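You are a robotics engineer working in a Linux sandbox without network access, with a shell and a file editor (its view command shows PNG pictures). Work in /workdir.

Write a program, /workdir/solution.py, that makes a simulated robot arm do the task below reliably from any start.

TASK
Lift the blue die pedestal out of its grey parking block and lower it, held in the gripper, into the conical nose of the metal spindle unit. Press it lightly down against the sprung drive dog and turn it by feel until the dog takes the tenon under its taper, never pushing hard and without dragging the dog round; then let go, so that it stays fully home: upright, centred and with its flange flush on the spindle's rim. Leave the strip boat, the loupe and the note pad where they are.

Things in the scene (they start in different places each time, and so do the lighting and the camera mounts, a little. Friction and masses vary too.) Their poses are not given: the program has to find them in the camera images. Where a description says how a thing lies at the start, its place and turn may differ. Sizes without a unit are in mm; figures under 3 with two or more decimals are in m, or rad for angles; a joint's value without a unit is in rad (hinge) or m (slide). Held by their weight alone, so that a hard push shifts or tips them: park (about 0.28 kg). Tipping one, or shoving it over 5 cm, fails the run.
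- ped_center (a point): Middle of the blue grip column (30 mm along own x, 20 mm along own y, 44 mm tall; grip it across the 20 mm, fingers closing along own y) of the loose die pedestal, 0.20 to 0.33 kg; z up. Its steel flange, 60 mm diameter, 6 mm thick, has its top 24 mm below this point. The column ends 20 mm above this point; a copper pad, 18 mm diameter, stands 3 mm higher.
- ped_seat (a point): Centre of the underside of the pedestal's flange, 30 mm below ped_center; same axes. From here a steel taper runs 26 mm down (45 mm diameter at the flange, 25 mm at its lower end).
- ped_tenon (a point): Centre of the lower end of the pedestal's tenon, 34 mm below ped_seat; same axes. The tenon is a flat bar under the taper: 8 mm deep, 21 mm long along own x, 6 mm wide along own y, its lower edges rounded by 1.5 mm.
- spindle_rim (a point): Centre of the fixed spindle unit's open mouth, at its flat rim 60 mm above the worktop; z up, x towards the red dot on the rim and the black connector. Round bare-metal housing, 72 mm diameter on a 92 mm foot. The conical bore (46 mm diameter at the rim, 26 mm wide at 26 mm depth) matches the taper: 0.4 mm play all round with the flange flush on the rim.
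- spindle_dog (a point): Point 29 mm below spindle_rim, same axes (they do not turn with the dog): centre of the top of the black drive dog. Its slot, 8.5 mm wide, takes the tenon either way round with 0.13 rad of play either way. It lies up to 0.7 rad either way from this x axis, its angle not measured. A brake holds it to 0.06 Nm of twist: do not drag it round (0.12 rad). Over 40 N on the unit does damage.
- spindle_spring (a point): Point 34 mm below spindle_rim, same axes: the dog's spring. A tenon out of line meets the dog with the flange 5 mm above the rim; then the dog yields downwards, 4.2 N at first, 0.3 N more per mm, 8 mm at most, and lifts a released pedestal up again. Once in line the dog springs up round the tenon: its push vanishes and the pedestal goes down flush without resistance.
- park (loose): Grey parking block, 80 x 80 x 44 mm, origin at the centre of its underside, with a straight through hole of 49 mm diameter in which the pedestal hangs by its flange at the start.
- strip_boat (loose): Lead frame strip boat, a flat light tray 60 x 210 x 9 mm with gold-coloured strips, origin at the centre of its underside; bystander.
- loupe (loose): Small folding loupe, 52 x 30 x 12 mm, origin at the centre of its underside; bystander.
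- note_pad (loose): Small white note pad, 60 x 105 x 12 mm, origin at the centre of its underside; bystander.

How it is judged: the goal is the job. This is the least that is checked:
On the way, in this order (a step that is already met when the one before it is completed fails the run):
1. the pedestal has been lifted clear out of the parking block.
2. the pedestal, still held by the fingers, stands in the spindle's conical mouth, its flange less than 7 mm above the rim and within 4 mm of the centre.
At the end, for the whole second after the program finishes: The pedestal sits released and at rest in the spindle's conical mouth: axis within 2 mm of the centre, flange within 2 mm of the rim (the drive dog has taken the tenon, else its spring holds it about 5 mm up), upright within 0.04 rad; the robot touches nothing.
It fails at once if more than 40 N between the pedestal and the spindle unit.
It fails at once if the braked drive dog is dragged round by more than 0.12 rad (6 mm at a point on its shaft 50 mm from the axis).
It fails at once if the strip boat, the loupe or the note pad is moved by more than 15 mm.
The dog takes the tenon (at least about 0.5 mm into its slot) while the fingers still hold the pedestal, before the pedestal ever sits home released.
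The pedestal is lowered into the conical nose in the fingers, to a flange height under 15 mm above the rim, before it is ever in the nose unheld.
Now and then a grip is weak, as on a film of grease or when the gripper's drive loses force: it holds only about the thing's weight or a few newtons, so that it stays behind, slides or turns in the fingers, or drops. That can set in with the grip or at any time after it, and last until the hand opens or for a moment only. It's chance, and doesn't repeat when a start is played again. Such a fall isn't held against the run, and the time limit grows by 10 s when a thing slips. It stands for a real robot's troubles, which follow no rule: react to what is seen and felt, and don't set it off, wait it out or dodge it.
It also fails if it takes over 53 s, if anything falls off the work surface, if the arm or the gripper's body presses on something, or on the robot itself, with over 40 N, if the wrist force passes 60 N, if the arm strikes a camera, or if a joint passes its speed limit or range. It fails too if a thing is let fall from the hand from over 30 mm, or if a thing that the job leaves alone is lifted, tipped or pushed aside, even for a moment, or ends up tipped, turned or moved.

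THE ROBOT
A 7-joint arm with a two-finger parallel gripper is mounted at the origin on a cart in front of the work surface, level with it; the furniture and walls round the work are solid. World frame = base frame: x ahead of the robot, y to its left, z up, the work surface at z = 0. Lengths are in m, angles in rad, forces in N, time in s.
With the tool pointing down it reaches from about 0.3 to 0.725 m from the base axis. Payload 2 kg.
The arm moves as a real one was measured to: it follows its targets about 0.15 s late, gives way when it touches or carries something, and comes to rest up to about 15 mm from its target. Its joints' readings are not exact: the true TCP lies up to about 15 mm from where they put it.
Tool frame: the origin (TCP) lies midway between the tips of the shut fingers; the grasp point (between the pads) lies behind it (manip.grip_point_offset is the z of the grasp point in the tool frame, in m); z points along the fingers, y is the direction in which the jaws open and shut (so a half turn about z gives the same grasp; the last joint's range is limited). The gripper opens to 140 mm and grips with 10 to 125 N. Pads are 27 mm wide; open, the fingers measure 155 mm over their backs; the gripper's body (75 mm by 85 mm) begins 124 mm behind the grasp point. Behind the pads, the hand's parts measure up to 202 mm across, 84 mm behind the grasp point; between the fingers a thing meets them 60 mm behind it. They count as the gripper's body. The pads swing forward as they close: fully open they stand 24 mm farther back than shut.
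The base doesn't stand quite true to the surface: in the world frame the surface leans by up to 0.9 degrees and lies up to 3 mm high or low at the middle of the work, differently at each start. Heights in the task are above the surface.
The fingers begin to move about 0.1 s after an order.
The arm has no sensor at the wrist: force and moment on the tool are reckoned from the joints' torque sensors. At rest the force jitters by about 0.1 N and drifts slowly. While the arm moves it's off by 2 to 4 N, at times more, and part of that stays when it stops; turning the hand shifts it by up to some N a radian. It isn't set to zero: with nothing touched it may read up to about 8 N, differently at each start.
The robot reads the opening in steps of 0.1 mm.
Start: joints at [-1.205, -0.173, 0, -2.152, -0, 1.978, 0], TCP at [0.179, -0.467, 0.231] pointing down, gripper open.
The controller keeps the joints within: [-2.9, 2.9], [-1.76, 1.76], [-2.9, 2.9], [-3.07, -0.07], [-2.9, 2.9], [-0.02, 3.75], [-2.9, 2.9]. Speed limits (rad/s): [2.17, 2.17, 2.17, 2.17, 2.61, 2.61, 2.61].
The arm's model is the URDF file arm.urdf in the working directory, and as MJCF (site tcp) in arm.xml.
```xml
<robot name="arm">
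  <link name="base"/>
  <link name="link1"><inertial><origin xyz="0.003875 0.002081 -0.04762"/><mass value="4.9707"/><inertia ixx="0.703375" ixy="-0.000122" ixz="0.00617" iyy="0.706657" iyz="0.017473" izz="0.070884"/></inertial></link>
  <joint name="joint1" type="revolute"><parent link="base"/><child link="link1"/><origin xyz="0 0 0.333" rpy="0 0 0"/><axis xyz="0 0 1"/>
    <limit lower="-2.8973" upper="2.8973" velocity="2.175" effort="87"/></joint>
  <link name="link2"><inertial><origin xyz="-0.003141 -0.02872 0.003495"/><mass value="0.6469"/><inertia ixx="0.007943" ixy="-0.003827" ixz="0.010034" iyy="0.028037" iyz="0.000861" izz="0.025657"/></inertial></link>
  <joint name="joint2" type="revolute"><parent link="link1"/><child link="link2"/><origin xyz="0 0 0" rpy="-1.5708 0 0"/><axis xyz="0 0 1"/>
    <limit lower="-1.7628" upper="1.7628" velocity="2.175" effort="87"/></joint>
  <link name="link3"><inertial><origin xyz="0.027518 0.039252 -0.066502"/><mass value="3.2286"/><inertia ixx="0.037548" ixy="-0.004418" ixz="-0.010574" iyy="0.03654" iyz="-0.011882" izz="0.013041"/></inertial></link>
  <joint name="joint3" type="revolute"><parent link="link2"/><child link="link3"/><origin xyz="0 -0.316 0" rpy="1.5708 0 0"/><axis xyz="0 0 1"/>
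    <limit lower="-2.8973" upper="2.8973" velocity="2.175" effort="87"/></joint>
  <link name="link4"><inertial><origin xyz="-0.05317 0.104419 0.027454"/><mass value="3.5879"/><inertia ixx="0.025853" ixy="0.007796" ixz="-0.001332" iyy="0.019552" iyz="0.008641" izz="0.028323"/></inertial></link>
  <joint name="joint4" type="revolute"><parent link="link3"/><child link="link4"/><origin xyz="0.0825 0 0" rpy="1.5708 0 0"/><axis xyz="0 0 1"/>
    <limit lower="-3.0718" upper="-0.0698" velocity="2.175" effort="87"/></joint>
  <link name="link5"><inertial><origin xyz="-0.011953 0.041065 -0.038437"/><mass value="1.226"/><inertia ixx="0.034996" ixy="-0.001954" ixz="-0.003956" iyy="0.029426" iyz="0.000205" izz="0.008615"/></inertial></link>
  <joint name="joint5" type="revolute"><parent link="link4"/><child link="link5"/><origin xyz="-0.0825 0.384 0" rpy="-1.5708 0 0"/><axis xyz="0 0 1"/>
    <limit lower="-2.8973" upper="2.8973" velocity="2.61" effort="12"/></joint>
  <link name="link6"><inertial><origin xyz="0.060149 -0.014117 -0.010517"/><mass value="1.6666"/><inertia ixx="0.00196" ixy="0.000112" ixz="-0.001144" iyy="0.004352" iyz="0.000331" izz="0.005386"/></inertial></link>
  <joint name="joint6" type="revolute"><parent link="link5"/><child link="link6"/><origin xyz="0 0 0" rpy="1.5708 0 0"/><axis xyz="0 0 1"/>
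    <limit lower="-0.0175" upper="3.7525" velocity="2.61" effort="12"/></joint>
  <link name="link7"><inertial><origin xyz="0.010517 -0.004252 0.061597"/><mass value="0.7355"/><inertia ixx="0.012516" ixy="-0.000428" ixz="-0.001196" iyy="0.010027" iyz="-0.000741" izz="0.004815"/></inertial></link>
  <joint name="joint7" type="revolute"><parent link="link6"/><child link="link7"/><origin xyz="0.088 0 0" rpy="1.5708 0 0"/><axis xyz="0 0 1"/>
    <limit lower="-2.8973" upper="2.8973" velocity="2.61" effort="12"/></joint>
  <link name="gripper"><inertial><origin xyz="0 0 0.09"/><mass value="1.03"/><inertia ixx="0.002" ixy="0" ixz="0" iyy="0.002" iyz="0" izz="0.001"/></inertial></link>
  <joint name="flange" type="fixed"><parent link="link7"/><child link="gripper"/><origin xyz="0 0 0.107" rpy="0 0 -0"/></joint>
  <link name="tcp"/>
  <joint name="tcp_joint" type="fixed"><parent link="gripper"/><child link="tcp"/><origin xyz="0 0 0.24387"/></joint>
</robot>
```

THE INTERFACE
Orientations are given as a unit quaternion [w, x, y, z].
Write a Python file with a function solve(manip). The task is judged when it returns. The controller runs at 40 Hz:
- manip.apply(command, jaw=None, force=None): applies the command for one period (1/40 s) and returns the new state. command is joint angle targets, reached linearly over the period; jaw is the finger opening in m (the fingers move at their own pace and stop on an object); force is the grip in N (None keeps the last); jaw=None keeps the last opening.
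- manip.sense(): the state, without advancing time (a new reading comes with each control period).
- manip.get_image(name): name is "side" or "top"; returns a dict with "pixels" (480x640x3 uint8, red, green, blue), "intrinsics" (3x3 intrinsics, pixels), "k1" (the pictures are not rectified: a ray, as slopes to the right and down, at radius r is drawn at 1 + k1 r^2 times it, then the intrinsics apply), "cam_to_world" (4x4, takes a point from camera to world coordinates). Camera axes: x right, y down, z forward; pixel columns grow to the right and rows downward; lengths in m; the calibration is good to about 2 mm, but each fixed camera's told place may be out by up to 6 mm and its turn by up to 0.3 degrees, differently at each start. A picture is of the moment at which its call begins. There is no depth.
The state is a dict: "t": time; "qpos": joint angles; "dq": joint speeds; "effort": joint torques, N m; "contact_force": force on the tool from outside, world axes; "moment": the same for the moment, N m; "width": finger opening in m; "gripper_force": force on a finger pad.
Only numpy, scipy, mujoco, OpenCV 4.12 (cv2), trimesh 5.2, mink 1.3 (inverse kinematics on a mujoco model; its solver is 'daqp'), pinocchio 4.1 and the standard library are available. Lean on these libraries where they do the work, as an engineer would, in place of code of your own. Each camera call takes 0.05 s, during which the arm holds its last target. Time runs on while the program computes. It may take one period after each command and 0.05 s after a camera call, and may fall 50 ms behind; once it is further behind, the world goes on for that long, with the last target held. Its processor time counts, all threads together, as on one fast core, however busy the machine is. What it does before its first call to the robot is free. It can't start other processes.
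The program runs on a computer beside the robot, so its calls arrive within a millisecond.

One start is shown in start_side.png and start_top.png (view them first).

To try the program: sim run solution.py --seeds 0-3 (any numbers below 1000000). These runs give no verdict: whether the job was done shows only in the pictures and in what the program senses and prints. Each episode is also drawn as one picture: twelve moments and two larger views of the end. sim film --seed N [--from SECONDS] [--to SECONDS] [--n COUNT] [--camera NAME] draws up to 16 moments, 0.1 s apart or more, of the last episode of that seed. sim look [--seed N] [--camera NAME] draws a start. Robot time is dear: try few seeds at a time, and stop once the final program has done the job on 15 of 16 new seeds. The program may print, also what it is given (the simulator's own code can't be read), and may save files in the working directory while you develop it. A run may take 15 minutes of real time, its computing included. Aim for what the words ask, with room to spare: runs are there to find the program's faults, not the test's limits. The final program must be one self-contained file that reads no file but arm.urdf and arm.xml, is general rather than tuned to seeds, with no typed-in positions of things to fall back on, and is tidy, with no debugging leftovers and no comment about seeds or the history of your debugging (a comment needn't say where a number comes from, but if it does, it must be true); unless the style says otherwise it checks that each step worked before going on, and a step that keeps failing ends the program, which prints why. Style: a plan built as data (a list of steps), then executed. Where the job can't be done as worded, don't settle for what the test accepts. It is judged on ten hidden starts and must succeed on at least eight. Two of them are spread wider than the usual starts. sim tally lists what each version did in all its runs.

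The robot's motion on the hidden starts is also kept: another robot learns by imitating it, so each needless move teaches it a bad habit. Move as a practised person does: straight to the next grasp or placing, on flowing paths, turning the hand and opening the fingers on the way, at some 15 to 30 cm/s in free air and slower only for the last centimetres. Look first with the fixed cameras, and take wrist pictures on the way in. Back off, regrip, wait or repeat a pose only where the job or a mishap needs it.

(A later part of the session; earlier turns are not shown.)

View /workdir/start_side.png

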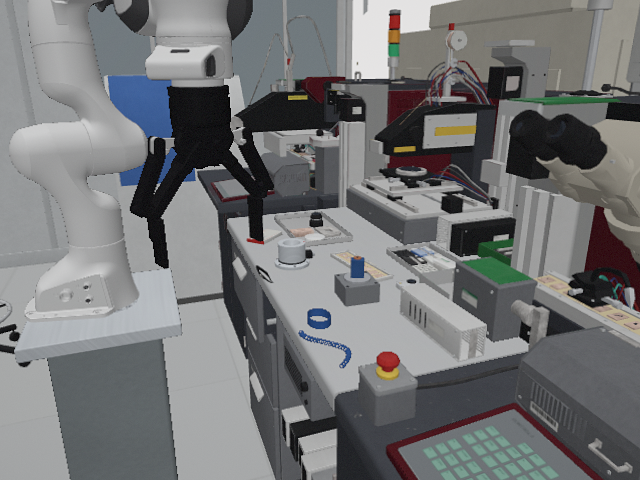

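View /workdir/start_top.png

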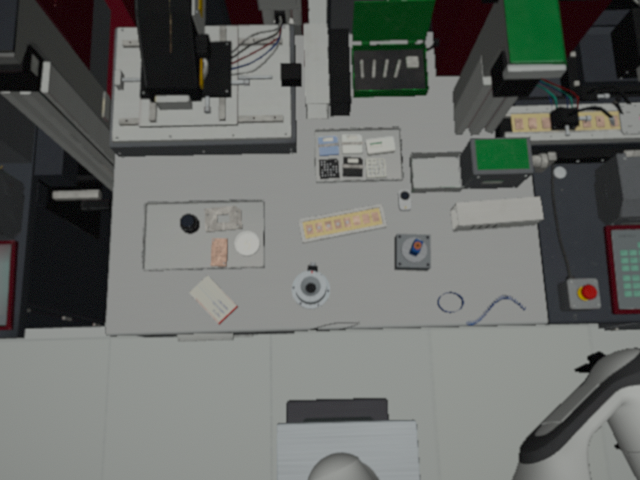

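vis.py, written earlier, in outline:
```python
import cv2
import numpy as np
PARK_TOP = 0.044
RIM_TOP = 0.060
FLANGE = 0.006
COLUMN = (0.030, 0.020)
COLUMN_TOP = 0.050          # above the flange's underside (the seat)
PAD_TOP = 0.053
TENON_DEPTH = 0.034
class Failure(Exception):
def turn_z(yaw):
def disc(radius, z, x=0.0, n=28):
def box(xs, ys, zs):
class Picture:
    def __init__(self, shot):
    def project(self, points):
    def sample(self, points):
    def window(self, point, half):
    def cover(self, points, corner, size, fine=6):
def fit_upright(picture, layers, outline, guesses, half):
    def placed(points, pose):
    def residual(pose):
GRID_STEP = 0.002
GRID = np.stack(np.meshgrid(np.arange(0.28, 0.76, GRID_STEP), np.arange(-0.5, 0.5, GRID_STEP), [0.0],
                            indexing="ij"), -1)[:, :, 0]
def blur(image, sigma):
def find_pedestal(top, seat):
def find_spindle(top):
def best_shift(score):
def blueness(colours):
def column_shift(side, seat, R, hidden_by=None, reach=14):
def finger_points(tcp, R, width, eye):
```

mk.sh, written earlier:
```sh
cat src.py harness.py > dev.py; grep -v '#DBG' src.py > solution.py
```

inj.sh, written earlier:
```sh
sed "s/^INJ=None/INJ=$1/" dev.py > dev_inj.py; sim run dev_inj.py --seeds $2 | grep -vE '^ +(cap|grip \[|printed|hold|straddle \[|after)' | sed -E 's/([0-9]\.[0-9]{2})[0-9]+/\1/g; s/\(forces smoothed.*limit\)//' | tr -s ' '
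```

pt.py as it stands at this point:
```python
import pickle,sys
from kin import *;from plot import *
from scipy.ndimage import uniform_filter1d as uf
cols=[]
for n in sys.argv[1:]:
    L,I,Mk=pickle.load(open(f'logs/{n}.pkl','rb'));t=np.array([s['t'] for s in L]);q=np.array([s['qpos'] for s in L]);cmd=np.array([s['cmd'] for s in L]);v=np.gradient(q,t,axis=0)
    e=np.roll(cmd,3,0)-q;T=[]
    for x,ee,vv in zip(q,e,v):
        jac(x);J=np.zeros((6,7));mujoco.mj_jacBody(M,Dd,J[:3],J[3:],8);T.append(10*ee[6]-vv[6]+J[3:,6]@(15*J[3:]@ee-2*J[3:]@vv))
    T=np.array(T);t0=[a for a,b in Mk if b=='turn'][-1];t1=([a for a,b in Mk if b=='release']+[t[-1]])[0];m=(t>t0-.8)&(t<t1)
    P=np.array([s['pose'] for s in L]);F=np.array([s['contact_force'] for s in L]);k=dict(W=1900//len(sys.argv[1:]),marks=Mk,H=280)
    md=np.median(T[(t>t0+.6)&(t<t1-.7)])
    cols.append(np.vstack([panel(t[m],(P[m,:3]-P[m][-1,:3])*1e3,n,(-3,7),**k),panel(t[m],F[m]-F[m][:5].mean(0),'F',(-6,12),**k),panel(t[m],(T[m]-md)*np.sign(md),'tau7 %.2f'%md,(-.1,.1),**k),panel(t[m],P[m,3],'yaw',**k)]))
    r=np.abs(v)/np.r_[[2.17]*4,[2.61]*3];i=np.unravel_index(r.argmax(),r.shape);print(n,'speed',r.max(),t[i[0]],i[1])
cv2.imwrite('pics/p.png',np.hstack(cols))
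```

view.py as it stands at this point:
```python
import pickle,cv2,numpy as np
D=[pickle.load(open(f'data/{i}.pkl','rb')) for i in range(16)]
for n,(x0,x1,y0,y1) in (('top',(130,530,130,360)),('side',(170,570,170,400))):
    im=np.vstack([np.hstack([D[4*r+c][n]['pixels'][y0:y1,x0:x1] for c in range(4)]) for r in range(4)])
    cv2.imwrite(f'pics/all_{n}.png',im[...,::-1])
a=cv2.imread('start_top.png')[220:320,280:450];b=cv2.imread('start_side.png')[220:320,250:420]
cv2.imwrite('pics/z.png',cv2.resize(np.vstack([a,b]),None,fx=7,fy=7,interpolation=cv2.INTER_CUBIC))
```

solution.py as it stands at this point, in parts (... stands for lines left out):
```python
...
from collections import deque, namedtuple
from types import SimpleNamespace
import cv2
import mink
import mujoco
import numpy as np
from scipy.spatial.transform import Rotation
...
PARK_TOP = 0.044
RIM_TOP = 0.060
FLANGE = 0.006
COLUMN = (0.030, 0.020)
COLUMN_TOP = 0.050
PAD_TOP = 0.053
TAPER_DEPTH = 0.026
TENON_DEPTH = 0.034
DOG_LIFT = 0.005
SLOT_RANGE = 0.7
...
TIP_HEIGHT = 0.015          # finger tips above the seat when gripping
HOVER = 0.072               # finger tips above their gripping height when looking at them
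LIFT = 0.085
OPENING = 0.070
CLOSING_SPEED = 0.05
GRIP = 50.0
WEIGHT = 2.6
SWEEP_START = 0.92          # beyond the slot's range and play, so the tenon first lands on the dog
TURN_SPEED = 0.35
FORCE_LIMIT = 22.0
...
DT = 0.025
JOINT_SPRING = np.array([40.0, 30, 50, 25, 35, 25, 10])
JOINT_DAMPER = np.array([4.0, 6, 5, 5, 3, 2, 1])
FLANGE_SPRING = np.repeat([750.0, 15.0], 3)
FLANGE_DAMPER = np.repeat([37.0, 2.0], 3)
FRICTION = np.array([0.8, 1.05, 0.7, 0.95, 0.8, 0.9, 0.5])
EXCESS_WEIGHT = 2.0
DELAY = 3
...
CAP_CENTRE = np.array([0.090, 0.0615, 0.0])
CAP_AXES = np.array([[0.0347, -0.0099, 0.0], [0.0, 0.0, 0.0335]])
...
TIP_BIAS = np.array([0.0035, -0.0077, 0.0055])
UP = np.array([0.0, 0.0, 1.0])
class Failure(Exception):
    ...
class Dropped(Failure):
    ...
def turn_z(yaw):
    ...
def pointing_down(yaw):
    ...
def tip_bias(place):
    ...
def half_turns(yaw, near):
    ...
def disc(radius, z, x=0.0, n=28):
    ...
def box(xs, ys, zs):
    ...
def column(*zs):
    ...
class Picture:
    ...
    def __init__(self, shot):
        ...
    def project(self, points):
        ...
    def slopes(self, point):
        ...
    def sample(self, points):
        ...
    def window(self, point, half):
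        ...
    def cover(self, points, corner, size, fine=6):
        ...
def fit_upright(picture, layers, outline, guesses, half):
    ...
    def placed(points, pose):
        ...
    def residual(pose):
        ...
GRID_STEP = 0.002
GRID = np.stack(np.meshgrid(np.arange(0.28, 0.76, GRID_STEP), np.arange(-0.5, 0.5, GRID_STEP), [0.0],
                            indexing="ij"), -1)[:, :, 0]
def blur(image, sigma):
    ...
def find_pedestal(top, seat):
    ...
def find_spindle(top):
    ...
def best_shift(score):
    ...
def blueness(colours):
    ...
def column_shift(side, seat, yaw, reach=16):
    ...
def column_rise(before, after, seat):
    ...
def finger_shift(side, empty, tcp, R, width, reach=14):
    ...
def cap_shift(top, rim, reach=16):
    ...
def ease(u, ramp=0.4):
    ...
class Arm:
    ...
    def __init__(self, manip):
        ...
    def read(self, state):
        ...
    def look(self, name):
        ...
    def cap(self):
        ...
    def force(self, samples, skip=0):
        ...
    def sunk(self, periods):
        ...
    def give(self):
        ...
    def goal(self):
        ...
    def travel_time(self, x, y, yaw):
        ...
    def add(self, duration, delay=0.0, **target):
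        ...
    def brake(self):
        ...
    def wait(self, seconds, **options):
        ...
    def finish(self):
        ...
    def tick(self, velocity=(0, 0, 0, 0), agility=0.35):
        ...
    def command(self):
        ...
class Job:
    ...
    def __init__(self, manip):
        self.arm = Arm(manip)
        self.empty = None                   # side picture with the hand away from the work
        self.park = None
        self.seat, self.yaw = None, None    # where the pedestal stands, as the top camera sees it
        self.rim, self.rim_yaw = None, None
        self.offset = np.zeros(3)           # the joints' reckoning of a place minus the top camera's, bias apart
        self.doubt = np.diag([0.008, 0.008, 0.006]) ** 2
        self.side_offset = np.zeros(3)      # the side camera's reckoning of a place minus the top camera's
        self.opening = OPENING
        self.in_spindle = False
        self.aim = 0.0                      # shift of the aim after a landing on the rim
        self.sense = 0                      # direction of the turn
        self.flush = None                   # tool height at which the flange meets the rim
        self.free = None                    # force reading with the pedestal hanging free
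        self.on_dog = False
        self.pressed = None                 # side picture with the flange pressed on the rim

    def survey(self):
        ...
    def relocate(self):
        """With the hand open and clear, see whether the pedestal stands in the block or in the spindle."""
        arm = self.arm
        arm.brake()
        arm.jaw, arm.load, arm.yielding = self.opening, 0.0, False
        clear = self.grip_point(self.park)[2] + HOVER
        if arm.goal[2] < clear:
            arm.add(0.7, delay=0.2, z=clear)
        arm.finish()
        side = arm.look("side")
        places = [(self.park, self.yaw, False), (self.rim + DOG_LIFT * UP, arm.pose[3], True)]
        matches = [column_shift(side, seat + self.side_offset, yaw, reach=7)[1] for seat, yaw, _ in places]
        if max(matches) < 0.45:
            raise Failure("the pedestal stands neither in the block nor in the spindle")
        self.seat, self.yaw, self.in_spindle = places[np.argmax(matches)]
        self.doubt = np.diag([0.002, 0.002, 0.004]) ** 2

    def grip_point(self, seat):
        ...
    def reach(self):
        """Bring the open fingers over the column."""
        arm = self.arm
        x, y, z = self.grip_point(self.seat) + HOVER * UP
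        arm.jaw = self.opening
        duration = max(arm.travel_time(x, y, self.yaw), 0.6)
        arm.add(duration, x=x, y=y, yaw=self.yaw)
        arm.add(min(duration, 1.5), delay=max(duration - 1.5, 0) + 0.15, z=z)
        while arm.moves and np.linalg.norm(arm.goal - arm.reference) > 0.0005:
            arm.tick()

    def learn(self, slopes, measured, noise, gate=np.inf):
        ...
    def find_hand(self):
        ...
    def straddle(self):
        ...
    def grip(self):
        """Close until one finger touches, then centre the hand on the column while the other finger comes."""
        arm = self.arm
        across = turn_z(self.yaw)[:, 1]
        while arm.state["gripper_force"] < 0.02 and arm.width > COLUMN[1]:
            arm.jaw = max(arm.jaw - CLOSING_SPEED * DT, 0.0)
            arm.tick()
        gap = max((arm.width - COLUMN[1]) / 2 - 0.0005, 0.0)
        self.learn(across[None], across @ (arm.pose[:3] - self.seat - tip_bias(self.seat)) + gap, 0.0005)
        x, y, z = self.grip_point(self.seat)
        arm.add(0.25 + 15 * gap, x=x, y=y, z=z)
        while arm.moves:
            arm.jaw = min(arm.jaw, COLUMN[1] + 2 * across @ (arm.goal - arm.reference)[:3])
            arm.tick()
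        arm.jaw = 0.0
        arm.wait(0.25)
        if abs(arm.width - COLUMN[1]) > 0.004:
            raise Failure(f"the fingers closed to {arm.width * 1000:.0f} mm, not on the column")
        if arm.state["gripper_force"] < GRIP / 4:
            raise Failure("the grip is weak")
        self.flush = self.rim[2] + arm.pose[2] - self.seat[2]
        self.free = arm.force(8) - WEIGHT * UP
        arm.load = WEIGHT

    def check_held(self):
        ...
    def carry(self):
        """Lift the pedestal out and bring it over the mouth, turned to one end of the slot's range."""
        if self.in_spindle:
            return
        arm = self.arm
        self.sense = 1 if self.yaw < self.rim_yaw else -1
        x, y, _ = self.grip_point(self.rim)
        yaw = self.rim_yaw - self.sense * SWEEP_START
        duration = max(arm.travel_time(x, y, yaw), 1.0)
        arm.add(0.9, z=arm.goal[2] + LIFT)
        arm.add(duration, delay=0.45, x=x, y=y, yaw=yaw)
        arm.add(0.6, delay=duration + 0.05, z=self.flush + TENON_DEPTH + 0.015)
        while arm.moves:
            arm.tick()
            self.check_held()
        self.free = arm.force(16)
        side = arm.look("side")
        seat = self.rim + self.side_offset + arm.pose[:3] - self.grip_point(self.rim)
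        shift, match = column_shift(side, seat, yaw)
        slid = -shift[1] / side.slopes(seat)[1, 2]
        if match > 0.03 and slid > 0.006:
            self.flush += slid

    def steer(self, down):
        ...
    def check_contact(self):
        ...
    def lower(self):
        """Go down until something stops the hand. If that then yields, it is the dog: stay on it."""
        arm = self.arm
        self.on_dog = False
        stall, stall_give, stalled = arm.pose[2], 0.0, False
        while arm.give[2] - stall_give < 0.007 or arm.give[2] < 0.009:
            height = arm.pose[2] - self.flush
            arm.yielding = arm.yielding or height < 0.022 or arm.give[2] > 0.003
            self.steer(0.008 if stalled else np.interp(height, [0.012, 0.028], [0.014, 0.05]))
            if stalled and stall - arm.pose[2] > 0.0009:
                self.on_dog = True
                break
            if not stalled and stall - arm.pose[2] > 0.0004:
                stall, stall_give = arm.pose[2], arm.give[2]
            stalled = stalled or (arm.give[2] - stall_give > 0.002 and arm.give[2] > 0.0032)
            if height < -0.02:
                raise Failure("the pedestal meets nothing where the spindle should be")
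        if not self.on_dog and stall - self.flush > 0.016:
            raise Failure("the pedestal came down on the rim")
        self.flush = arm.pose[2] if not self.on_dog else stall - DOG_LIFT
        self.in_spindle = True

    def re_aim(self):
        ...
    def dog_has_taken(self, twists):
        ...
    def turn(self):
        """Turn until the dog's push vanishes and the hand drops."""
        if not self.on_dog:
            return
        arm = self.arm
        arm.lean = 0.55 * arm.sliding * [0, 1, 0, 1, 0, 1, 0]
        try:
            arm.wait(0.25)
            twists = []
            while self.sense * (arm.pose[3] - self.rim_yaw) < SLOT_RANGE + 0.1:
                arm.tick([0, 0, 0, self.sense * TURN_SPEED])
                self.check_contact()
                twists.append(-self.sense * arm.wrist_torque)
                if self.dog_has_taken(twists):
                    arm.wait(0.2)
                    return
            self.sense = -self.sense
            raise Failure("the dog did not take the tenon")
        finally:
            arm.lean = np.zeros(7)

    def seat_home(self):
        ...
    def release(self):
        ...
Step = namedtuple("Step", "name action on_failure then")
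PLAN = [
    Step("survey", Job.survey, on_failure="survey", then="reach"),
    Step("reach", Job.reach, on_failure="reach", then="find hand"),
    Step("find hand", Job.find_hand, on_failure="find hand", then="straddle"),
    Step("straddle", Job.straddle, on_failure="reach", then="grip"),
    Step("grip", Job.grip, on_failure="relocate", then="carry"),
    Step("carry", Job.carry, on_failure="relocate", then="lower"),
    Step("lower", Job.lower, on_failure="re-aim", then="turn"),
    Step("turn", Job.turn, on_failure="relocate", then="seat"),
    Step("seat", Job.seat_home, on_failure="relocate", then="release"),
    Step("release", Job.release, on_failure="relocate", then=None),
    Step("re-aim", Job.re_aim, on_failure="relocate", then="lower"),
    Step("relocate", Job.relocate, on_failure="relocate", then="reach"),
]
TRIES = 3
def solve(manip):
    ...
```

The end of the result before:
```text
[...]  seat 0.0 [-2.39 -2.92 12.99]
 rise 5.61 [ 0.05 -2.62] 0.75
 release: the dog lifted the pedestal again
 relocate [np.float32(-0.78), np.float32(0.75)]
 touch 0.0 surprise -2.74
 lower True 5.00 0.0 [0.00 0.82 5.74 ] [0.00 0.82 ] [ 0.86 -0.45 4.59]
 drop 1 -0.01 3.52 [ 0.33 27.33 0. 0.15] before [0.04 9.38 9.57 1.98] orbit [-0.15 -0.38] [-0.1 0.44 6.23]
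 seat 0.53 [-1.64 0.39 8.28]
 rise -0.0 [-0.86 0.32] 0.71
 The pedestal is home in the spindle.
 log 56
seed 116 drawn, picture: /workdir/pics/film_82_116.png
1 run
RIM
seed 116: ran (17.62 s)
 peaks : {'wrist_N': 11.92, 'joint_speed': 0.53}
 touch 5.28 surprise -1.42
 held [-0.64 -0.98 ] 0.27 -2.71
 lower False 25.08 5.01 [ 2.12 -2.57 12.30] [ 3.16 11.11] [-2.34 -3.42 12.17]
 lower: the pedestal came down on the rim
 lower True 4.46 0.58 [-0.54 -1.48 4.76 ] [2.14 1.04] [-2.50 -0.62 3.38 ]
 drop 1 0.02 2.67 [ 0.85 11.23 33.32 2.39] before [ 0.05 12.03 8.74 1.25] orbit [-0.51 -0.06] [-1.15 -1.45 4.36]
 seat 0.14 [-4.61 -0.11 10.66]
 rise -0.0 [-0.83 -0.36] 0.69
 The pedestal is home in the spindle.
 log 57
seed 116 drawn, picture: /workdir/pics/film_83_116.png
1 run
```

```bash
cd /workdir; cat > pt2.py <<'E'
exec(open('pt.py').read().split("    T=np.array(T)")[0].replace("for n in sys.argv[1:]:","for n in sys.argv[1:2]:"))
T=np.array(T);P=np.array([s['pose'] for s in L]);F=np.array([s['contact_force'] for s in L]);cols=[]
ts=[a for a,b in Mk if b=='turn']
for t0 in ts:
    t1=[a for a,b in Mk if a>t0 and b in('release','relocate')][0];m=(t>t0-1.2)&(t<t1);k=dict(W=1900//len(ts),marks=Mk,H=280);md=np.median(T[(t>t0+.6)&(t<t1-.7)])
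    cols.append(np.vstack([panel(t[m],(P[m,:3]-P[m][-1,:3])*1e3,n,(-3,9),**k),panel(t[m],F[m]-F[m][:5].mean(0),'F',(-6,12),**k),panel(t[m],(T[m]-md)*np.sign(md),'tau7 %.2f'%md,(-.1,.1),**k),panel(t[m],P[m,3],'yaw',**k)]))
cv2.imwrite('pics/p.png',np.hstack(cols))
from vis import Picture
S=[x for x in I if x[0]=='side'][2:];p=fk(S[0][1]['qpos'])[0]-[0,0,.04]
cv2.imwrite('pics/z.png',np.hstack([cv2.resize(Picture(x[2]).window(p,30)[1],None,fx=6,fy=6,interpolation=0) for x in S])[...,::-1].astype(np.uint8))
E
python3 pt2.py 53
```

View /workdir/pics/p.png

View /workdir/pics/z.png

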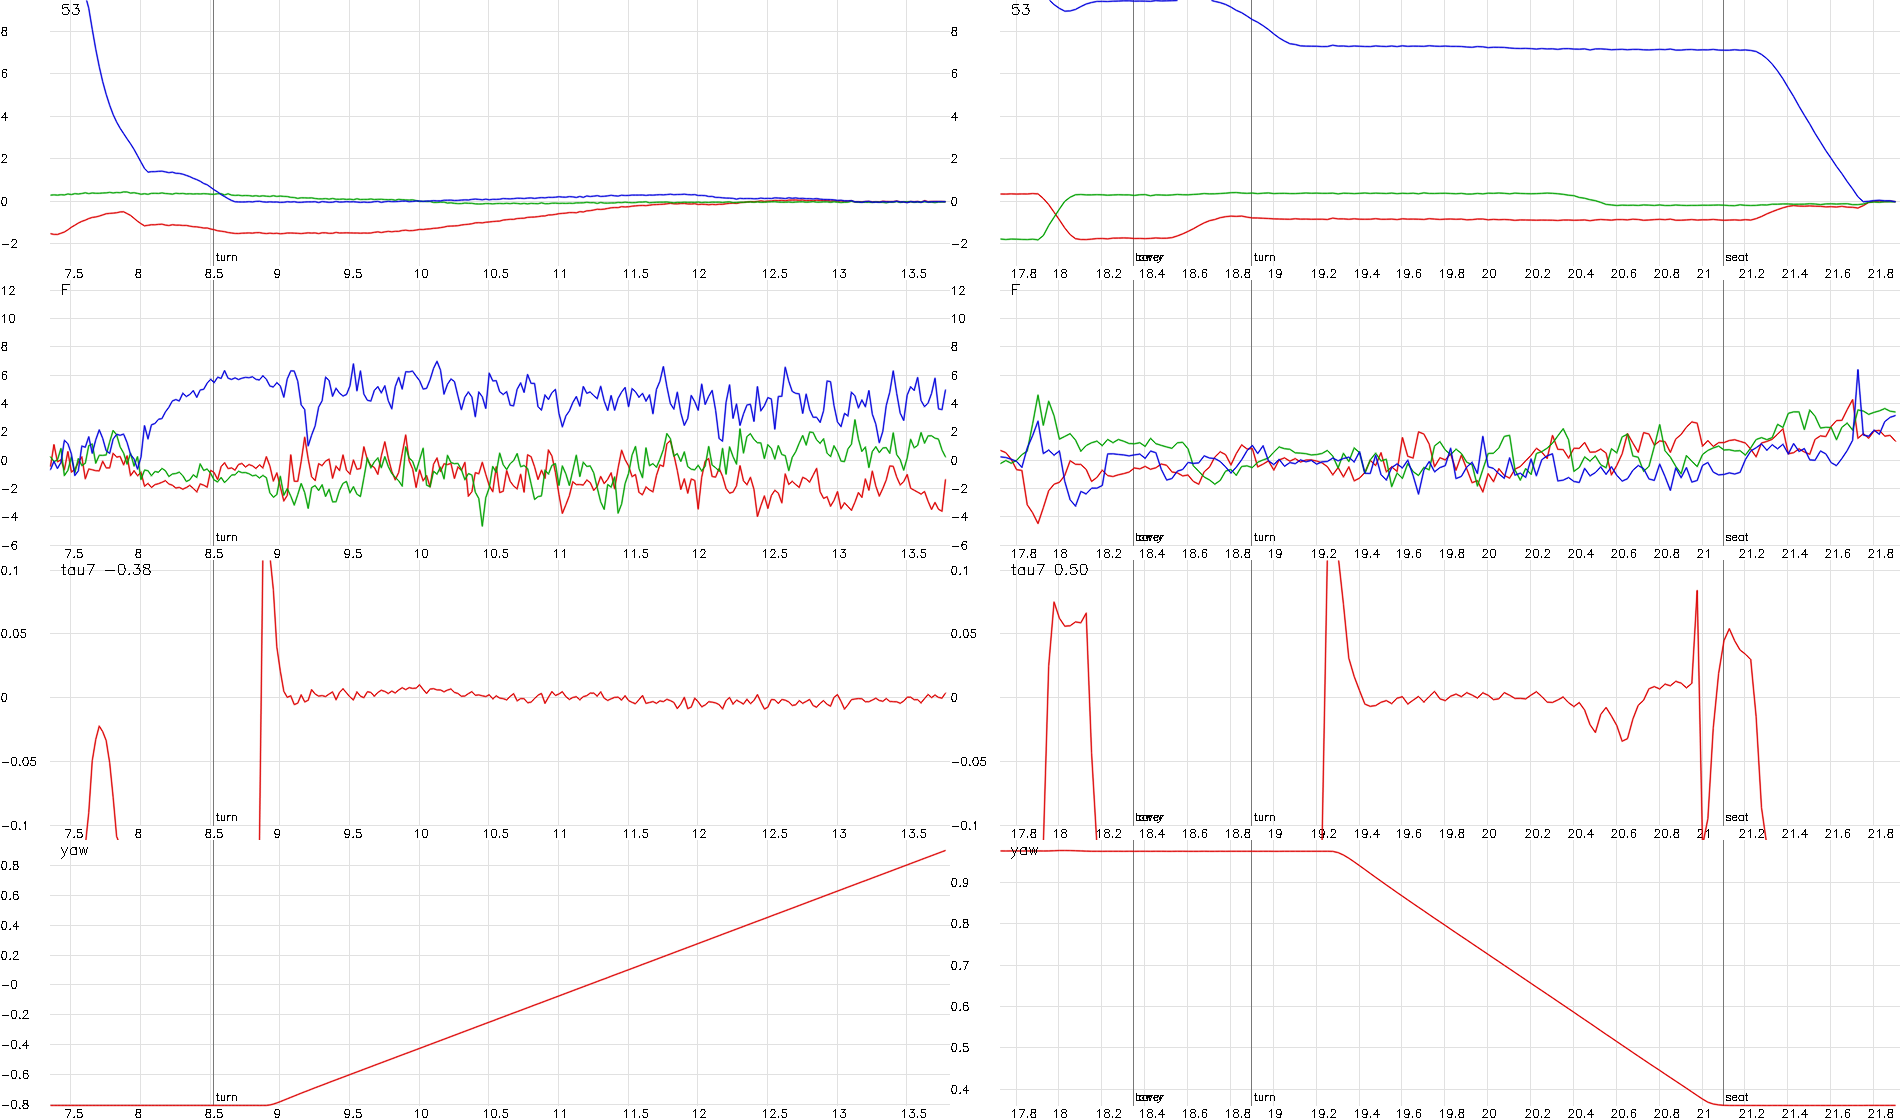

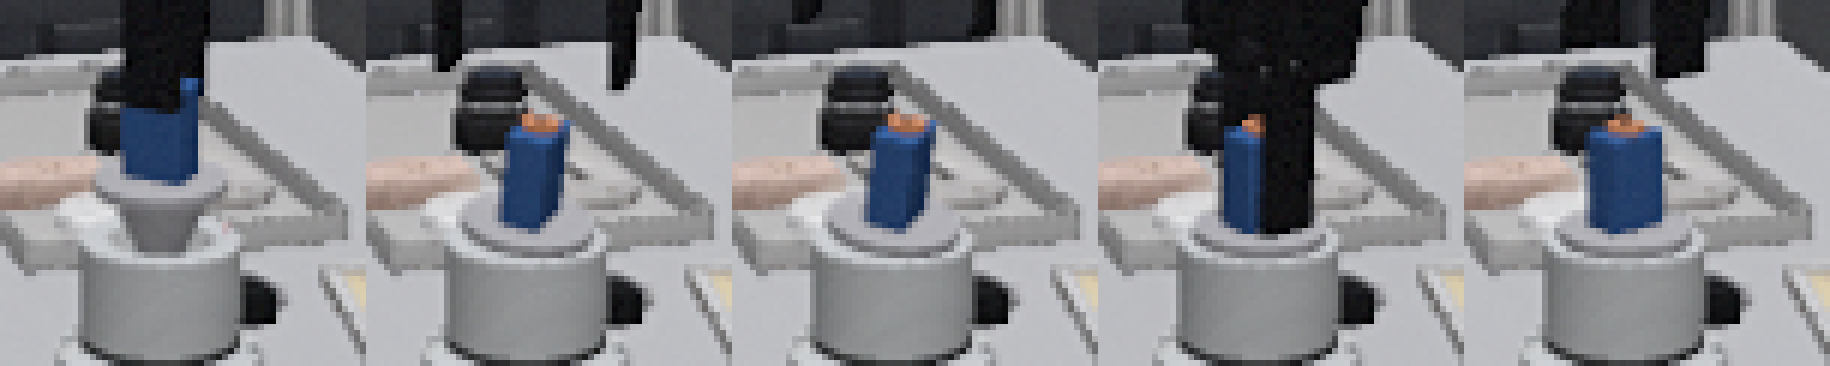

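```bash
cd /workdir; python3 - <<'E'
exec(open('ed.py').read())
rep("        if self.in_spindle:\n            return\n        arm = self.arm\n        self.sense","        arm = self.arm\n        self.sense")
rep('''        arm.add(0.9, z=arm.goal[2] + LIFT)
        arm.add(duration, delay=0.45, x=x, y=y, yaw=yaw)
        arm.add(0.6, delay=duration + 0.05, z=self.flush + TENON_DEPTH + 0.015)
''','''        entry = self.flush + TENON_DEPTH + 0.015
        arm.add(0.9, z=entry if self.in_spindle else arm.goal[2] + LIFT)
        arm.add(duration, delay=0.45, x=x, y=y, yaw=yaw)
        arm.add(0.6, delay=duration + 0.05, z=entry)
''')
rep("        self.free = arm.force(8) - WEIGHT * UP\n","")
rep("        if match > 0.03 and slid > 0.006:\n            self.flush += slid","        self.slid = match > 0.03 and slid > 0.007\n        if self.slid:\n            self.flush += slid")
rep("        if not self.on_dog:\n            return\n        arm","        if self.slid:\n            raise Failure(\"the pedestal has slid in the fingers and needs a fresh grip\")\n        if not self.on_dog:\n            return\n        arm")
rep("            self.sense = -self.sense\n","")
rep("        self.on_dog = False\n        self.pressed","        self.slid = False\n        self.on_dog = False\n        self.pressed")
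rep("stall - DOG_LIFT\n        self.in_spindle = True\n","stall - DOG_LIFT\n")
rep("arm.pose[2] if not self.on_dog else stall - DOG_LIFT","stall - DOG_LIFT if self.on_dog else arm.pose[2]")
rep("arm.give[2] > 0.0032)","arm.give[2] > 0.0032 and height < 0.02)")
save()
E
sh mk.sh;  echo SLIDE; sh inj.sh "('carry',1.0,3,.0215)" 116-117; echo TURNSLIP; sh inj.sh "('turn',0.8,6,.0212)" 118; sh inj.sh "('carry',1.1,10,.03)" 115; sed -n '/^# -* the job/,$p' solution.py
```

```text
SLIDE
seed 116: ran (23.4 s)
 peaks : {'wrist_N': 7.41, 'joint_speed': 0.53}
 touch 5.28 surprise -1.42
 held [-1.26 8.66] 0.60 23.78
 lower True 7.42 0.75 [-0.71 -0.99 5.60] [-0.71 -1.49] [-1.1 -1.51 5.39 ]
 turn: the pedestal has slid in the fingers and needs a fresh grip
 relocate [np.float32(-0.78), np.float32(0.71)]
 touch 1.55 surprise -1.55
 held [ 0.61 -1.18] 0.27 -3.26
 lower True 4.96 0.64 [0.89 0.16 5.04] [0.89 0.16] [ 2.44 -0.55 3.92]
 drop 1 0.12 2.73 [ 0.90 15.13 0. 1.72] before [0.04 4.87 6.74 1.19] orbit [-0.35 -1.58] [ 0.83 -1.38 4.67]
 seat 0.75 [-1.88 -0.35 6.12]
 rise -0.0 [ 1.20 -0.99] 0.71
 The pedestal is home in the spindle.
 log 59
seed 117: ran (24.8 s)
 peaks : {'wrist_N': 14.67, 'joint_speed': 0.53}
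 touch 7.11 surprise 0.20
 held [ 0.53 10.35] 0.60 27.66
 lower False 3.91 7.83 [ 0.76 0.49 14.83] [0.76 0.17] [-3.92 1.15 15.15 ]
 turn: the pedestal has slid in the fingers and needs a fresh grip
 relocate [np.float32(-0.68), np.float32(0.64)]
 touch 3.38 surprise -0.01
 held [0.16 0.02] 0.43 0.06
 lower True 5.21 0.78 [1.21 0.27 4.93] [1.54 0.27] [ 1.01 -1.55 5.27]
 drop 1 0.43 3.07 [ 0.34 17.97 0. 2.18 ] before [0.03 4.14 9.85 1.50] orbit [ 0.44 -1.07] [ 1.91 -0.76 4.95]
 seat 0.57 [ 1.26 1.60 10.45]
 rise -0.23 [ 1.31 -0.41] 0.71
 The pedestal is home in the spindle.
 log 58
seed 116 drawn, picture: /workdir/pics/film_85_116.png
seed 117 drawn, picture: /workdir/pics/film_85_117.png
2 run
TURNSLIP
seed 118: ran (15.42 s)
 peaks : {'wrist_N': 9.08, 'joint_speed': 0.32}
 touch 4.04 surprise -0.81
 held [-0.14 -0.50] 0.51 -1.27
 lower True 4.82 0.15 [ 0.08 -0.66 4.27] [ 0.08 -0.66] [0.50 0.29 3.58]
 drop -1 -0.04 1.92 [0.86 6.47 0. 1.52 ] before [ 0.34 4.95 10.68 2.63] orbit [-0.29 0.36] [-0.24 -0.31 3.27]
 seat -1.40 [-1.92 0.27 7.18]
 rise -0.0 [ 0.27 -0.09] 0.77
 The pedestal is home in the spindle.
 log 60
seed 118 drawn, picture: /workdir/pics/film_86_118.png
1 run
seed 115: ran (27.22 s)
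 peaks : {'wrist_N': 11.25, 'joint_speed': 0.53}
 touch 7.11 surprise 0.94
 carry: the pedestal slipped out of the fingers
 relocate [np.float32(-0.64), np.float32(0.62)]
 touch 9.60 surprise 6.47
 grip: the fingers closed to 26 mm, not on the column
 relocate [np.float32(-0.63), np.float32(0.63)]
 touch 5.28 surprise 2.23
 grip: the fingers closed to 25 mm, not on the column
 relocate [np.float32(-0.63), np.float32(0.64)]
 touch 4.63 surprise 1.90
 held [ 1.24 -0.16] 0.34 -0.42
 lower True 9.67 1.81 [-1.17 -0.09 5.19] [-3.76 -0.09] [-3.1 -4.03 5.96]
 drop 1 -0.78 2.26 0 before [0. 0. 0. 0.] orbit [-1.26 -0.59] [-2.49 -0.87 4.48]
 seat 0.37 [-3.49 -4.52 11.85]
 rise -0.78 [ 0.16 -1.84] 0.75
 The pedestal is home in the spindle.
 log 61
seed 115 drawn, picture: /workdir/pics/film_87_115.png
1 run
# ---------------------------------------------------------------- the job

class Job:
    """The steps of the job and what they hand on to each other."""

    def __init__(self, manip):
        self.arm = Arm(manip)
        self.empty = None                   # side picture with the hand away from the work
        self.park = None
        self.seat, self.yaw = None, None    # where the pedestal stands, as the top camera sees it
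        self.rim, self.rim_yaw = None, None
        self.offset = np.zeros(3)           # the joints' reckoning of a place minus the top camera's, bias apart
        self.doubt = np.diag([0.008, 0.008, 0.006]) ** 2
        self.side_offset = np.zeros(3)      # the side camera's reckoning of a place minus the top camera's
        self.opening = OPENING
        self.in_spindle = False
        self.aim = 0.0                      # shift of the aim after a landing on the rim
        self.sense = 0                      # direction of the turn
        self.flush = None                   # tool height at which the flange meets the rim
        self.free = None                    # force reading with the pedestal hanging free
        self.slid = False
        self.on_dog = False
        self.pressed = None                 # side picture with the flange pressed on the rim

    def survey(self):
        top, self.empty = self.arm.look("top"), self.arm.look("side")
        pedestal, spindle = find_pedestal(top, PARK_TOP), find_spindle(top)
        if pedestal is None or spindle is None:
            raise Failure("the top camera does not show the " + ("pedestal" if pedestal is None else "spindle"))
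        self.seat, self.yaw = np.r_[pedestal[:2], PARK_TOP], half_turns(pedestal[2], 0.0)
        self.park = self.seat
        self.rim, self.rim_yaw = np.r_[spindle[:2], RIM_TOP], half_turns(spindle[2], self.yaw)

    def relocate(self):
        """With the hand open and clear, see whether the pedestal stands in the block or in the spindle."""
        arm = self.arm
        arm.brake()
        arm.jaw, arm.load, arm.yielding = self.opening, 0.0, False
        clear = self.grip_point(self.park)[2] + HOVER
        if arm.goal[2] < clear:
            arm.add(0.7, delay=0.2, z=clear)
        arm.finish()
        side = arm.look("side")
        places = [(self.park, self.yaw, False), (self.rim + DOG_LIFT * UP, arm.pose[3], True)]
        matches = [column_shift(side, seat + self.side_offset, yaw, reach=7)[1] for seat, yaw, _ in places]
        if max(matches) < 0.45:
            raise Failure("the pedestal stands neither in the block nor in the spindle")
        self.seat, self.yaw, self.in_spindle = places[np.argmax(matches)]
        self.doubt = np.diag([0.002, 0.002, 0.004]) ** 2

    def grip_point(self, seat):
        """Where the joints put the tool when it holds the pedestal with its seat at this place."""
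        return seat + tip_bias(seat) + self.offset + TIP_HEIGHT * UP

    def reach(self):
        """Bring the open fingers over the column."""
        arm = self.arm
        x, y, z = self.grip_point(self.seat) + HOVER * UP
        arm.jaw = self.opening
        duration = max(arm.travel_time(x, y, self.yaw), 0.6)
        arm.add(duration, x=x, y=y, yaw=self.yaw)
        arm.add(min(duration, 1.5), delay=max(duration - 1.5, 0) + 0.15, z=z)
        while arm.moves and np.linalg.norm(arm.goal - arm.reference) > 0.0005:
            arm.tick()

    def learn(self, slopes, measured, noise, gate=np.inf):
        """Kalman update of the hand's offset with a linear measurement; False if it is over `gate` sigmas out."""
        surprise = measured - slopes @ self.offset
        weight = np.linalg.inv(slopes @ self.doubt @ slopes.T + noise ** 2 * np.eye(len(slopes)))
        if surprise @ weight @ surprise > gate ** 2:
            return False
        gain = self.doubt @ slopes.T @ weight
        self.offset = self.offset + gain @ surprise
        self.doubt = self.doubt - gain @ slopes @ self.doubt
        return True

    def find_hand(self):
        """Learn the hand's offset from the wrist's cap in the top picture and the fingers in the side picture."""
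        arm = self.arm
        cap, top = arm.cap(), arm.look("top")
        shift, match = cap_shift(top, cap)
        from_top = match > 0.4 and self.learn(top.slopes(cap.mean(0)), -shift, 2.0)
        arm.tick()
        side = arm.look("side")
        slopes = side.slopes(arm.pose[:3])
        fingers, finger_match = finger_shift(side, self.empty, arm.pose[:3], arm.R, arm.width)
        blue, column_match = column_shift(side, self.seat, self.yaw)
        if column_match < 0.3:
            raise Failure("the side camera does not show the column")
        self.side_offset = np.linalg.pinv(slopes) @ blue
        from_side = finger_match > 0.25 and self.learn(slopes, blue - fingers - slopes @ tip_bias(self.seat), 0.3, 4.0)
        if not (from_top or from_side):
            raise Failure("neither camera shows the hand")

    def straddle(self):
        """Lower the fingers either side of the column, a little off centre so that a known one will touch first."""
        arm = self.arm
        across = turn_z(self.yaw)[:, 1]
        aside = min(2.5 * np.sqrt(across @ self.doubt @ across), 0.012)
        x, y, z = self.grip_point(self.seat) - aside * across
        arm.add(0.5, x=x, y=y)
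        arm.add(0.95, z=z)
        while arm.moves:
            arm.tick()
            if arm.give[2] > 0.007:
                arm.moves = []
                self.opening = min(self.opening + 0.025, 0.12)
                arm.add(0.6, z=z + HOVER)
                arm.finish()
                raise Failure("a finger came down on something")

    def grip(self):
        """Close until one finger touches, then centre the hand on the column while the other finger comes."""
        arm = self.arm
        across = turn_z(self.yaw)[:, 1]
        while arm.state["gripper_force"] < 0.02 and arm.width > COLUMN[1]:
            arm.jaw = max(arm.jaw - CLOSING_SPEED * DT, 0.0)
            arm.tick()
        gap = max((arm.width - COLUMN[1]) / 2 - 0.0005, 0.0)
        self.learn(across[None], across @ (arm.pose[:3] - self.seat - tip_bias(self.seat)) + gap, 0.0005)
        x, y, z = self.grip_point(self.seat)
        arm.add(0.25 + 15 * gap, x=x, y=y, z=z)
        while arm.moves:
            arm.jaw = min(arm.jaw, COLUMN[1] + 2 * across @ (arm.goal - arm.reference)[:3])
            arm.tick()
        arm.jaw = 0.0
        arm.wait(0.25)
        if abs(arm.width - COLUMN[1]) > 0.004:
            raise Failure(f"the fingers closed to {arm.width * 1000:.0f} mm, not on the column")
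        if arm.state["gripper_force"] < GRIP / 4:
            raise Failure("the grip is weak")
        self.flush = self.rim[2] + arm.pose[2] - self.seat[2]
        arm.load = WEIGHT

    def check_held(self):
        if self.arm.width < COLUMN[1] - 0.006:
            raise Dropped("the pedestal slipped out of the fingers")

    def carry(self):
        """Lift the pedestal out and bring it over the mouth, turned to one end of the slot's range."""
        arm = self.arm
        self.sense = 1 if self.yaw < self.rim_yaw else -1
        x, y, _ = self.grip_point(self.rim)
        yaw = self.rim_yaw - self.sense * SWEEP_START
        duration = max(arm.travel_time(x, y, yaw), 1.0)
        entry = self.flush + TENON_DEPTH + 0.015
        arm.add(0.9, z=entry if self.in_spindle else arm.goal[2] + LIFT)
        arm.add(duration, delay=0.45, x=x, y=y, yaw=yaw)
        arm.add(0.6, delay=duration + 0.05, z=entry)
        while arm.moves:
            arm.tick()
            self.check_held()
        self.free = arm.force(16)
        side = arm.look("side")
        seat = self.rim + self.side_offset + arm.pose[:3] - self.grip_point(self.rim)
        shift, match = column_shift(side, seat, yaw)
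        slid = -shift[1] / side.slopes(seat)[1, 2]
        self.slid = match > 0.03 and slid > 0.007
        if self.slid:
            self.flush += slid

    def steer(self, down):
        """One period of going down in the spindle, along with the sideways push of the cone."""
        arm = self.arm
        pushed = arm.give[:2] * arm.yielding
        arm.tick(np.r_[4.0 * (pushed - np.clip(pushed, -0.001, 0.001)), -down, 0.0])
        self.check_contact()

    def check_contact(self):
        self.check_held()
        if np.linalg.norm(self.arm.force(3) - self.free) > FORCE_LIMIT:
            raise Failure("the pedestal jams in the spindle")

    def lower(self):
        """Go down until something stops the hand. If that then yields, it is the dog: stay on it."""
        arm = self.arm
        self.on_dog = False
        stall, stall_give, stalled = arm.pose[2], 0.0, False
        while arm.give[2] - stall_give < 0.007 or arm.give[2] < 0.009:
            height = arm.pose[2] - self.flush
            arm.yielding = arm.yielding or height < 0.022 or arm.give[2] > 0.003
            self.steer(0.008 if stalled else np.interp(height, [0.012, 0.028], [0.014, 0.05]))
            if stalled and stall - arm.pose[2] > 0.0009:
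                self.on_dog = True
                break
            if not stalled and stall - arm.pose[2] > 0.0004:
                stall, stall_give = arm.pose[2], arm.give[2]
            stalled = stalled or (arm.give[2] - stall_give > 0.002 and arm.give[2] > 0.0032 and height < 0.02)
            if height < -0.02:
                raise Failure("the pedestal meets nothing where the spindle should be")
        if not self.on_dog and stall - self.flush > 0.016:
            raise Failure("the pedestal came down on the rim")
        self.flush = stall - DOG_LIFT if self.on_dog else arm.pose[2]

    def re_aim(self):
        """Lift off the rim and shift along the side camera's line of sight, where the aim is least sure."""
        arm = self.arm
        arm.brake()
        sight = (self.rim - self.empty.eye)[:2]
        self.aim = -0.009 if self.aim > 0 else 0.009
        x, y = self.grip_point(self.rim)[:2] + self.aim * sight / np.linalg.norm(sight)
        arm.add(0.6, z=max(arm.pose[2], self.flush + TENON_DEPTH) + 0.012)
        arm.add(0.5, delay=0.4, x=x, y=y)
        arm.finish()
        arm.yielding = False

    def dog_has_taken(self, twists):
        """Read the signs of the tenon going in, given the wrist's torque at each period of the turn.

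        The hand drops, the dog's push and its rubbing vanish, and last of all the slot's wall resists.
        """
        arm = self.arm
        sunk = arm.sunk(min(len(twists), 10))
        if len(twists) < 28:
            return sunk > 0.0009
        twist = np.convolve(twists[16:][-26:], np.ones(3) / 3, "valid")
        eased, resisted = np.median(twist[:-6]) - twist[-1], twist[-1] - twist.min()
        relief = (arm.force(28, skip=8) - arm.force(6))[2]
        return sunk > 0.0008 or (sunk > 0.0003 and (eased > 0.015 or relief > 2.5)) or relief > 4.0 or resisted > 0.045

    def turn(self):
        """Turn until the dog's push vanishes and the hand drops."""
        if self.slid:
            raise Failure("the pedestal has slid in the fingers and needs a fresh grip")
        if not self.on_dog:
            return
        arm = self.arm
        arm.lean = 0.55 * arm.sliding * [0, 1, 0, 1, 0, 1, 0]
        try:
            arm.wait(0.25)
            twists = []
            while self.sense * (arm.pose[3] - self.rim_yaw) < SLOT_RANGE + 0.1:
                arm.tick([0, 0, 0, self.sense * TURN_SPEED])
                self.check_contact()
                twists.append(-self.sense * arm.wrist_torque)
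                if self.dog_has_taken(twists):
                    arm.wait(0.2)
                    return
            raise Failure("the dog did not take the tenon")
        finally:
            arm.lean = np.zeros(7)

    def seat_home(self):
        """Press the flange on the rim, a little harder than the dog could push back."""
        arm = self.arm
        while arm.give[2] < 0.007 or arm.sunk(6) > 0.0002:
            self.steer(0.015 * (arm.give[2] < 0.0075))
            if arm.pose[2] < self.flush - 0.04:
                raise Failure("the flange does not meet the rim")
        self.pressed = arm.look("side")
        self.yaw = arm.pose[3]
        self.offset[:2] += (arm.pose[:3] - self.grip_point(self.rim))[:2]

    def release(self):
        """Ease off, let go, rise clear and see that the dog has not lifted the pedestal."""
        arm = self.arm
        x, y, z, _ = arm.pose
        arm.add(0.3, x=x, y=y, z=z - 0.003)
        arm.wait(0.15)
        arm.jaw, arm.load = 0.05, 0.0
        arm.wait(0.3)
        arm.yielding = False
        arm.add(0.8, z=z + HOVER)
        arm.finish()
        arm.wait(0.1)
        side = arm.look("side")
        seat = self.rim + self.side_offset
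        shift, match = column_shift(side, seat, self.yaw)
        rise = column_rise(self.pressed, side, seat + np.linalg.pinv(side.slopes(seat)) @ shift)
        if rise > 0.0015:
            raise Failure("the dog lifted the pedestal again")


Step = namedtuple("Step", "name action on_failure then")

PLAN = [
    Step("survey", Job.survey, on_failure="survey", then="reach"),
    Step("reach", Job.reach, on_failure="reach", then="find hand"),
    Step("find hand", Job.find_hand, on_failure="find hand", then="straddle"),
    Step("straddle", Job.straddle, on_failure="reach", then="grip"),
    Step("grip", Job.grip, on_failure="relocate", then="carry"),
    Step("carry", Job.carry, on_failure="relocate", then="lower"),
    Step("lower", Job.lower, on_failure="re-aim", then="turn"),
    Step("turn", Job.turn, on_failure="relocate", then="seat"),
    Step("seat", Job.seat_home, on_failure="relocate", then="release"),
    Step("release", Job.release, on_failure="relocate", then=None),
    Step("re-aim", Job.re_aim, on_failure="relocate", then="lower"),
    Step("relocate", Job.relocate, on_failure="relocate", then="reach"),
]
TRIES = 3


def solve(manip):
    job = Job(manip)
    steps = {step.name: step for step in PLAN}
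    failures = dict.fromkeys(steps, 0)
    name = PLAN[0].name
    while name is not None:
        step = steps[name]
        try:
            step.action(job)
            name = step.then
        except Failure as why:
            print(f"{name}: {why}")
            failures[name] += 1
            if failures[name] == TRIES:
                print(f"Giving up: {name} failed {TRIES} times.")
                return
            name = "relocate" if isinstance(why, Dropped) else step.on_failure
    print("The pedestal is home in the spindle.")
```

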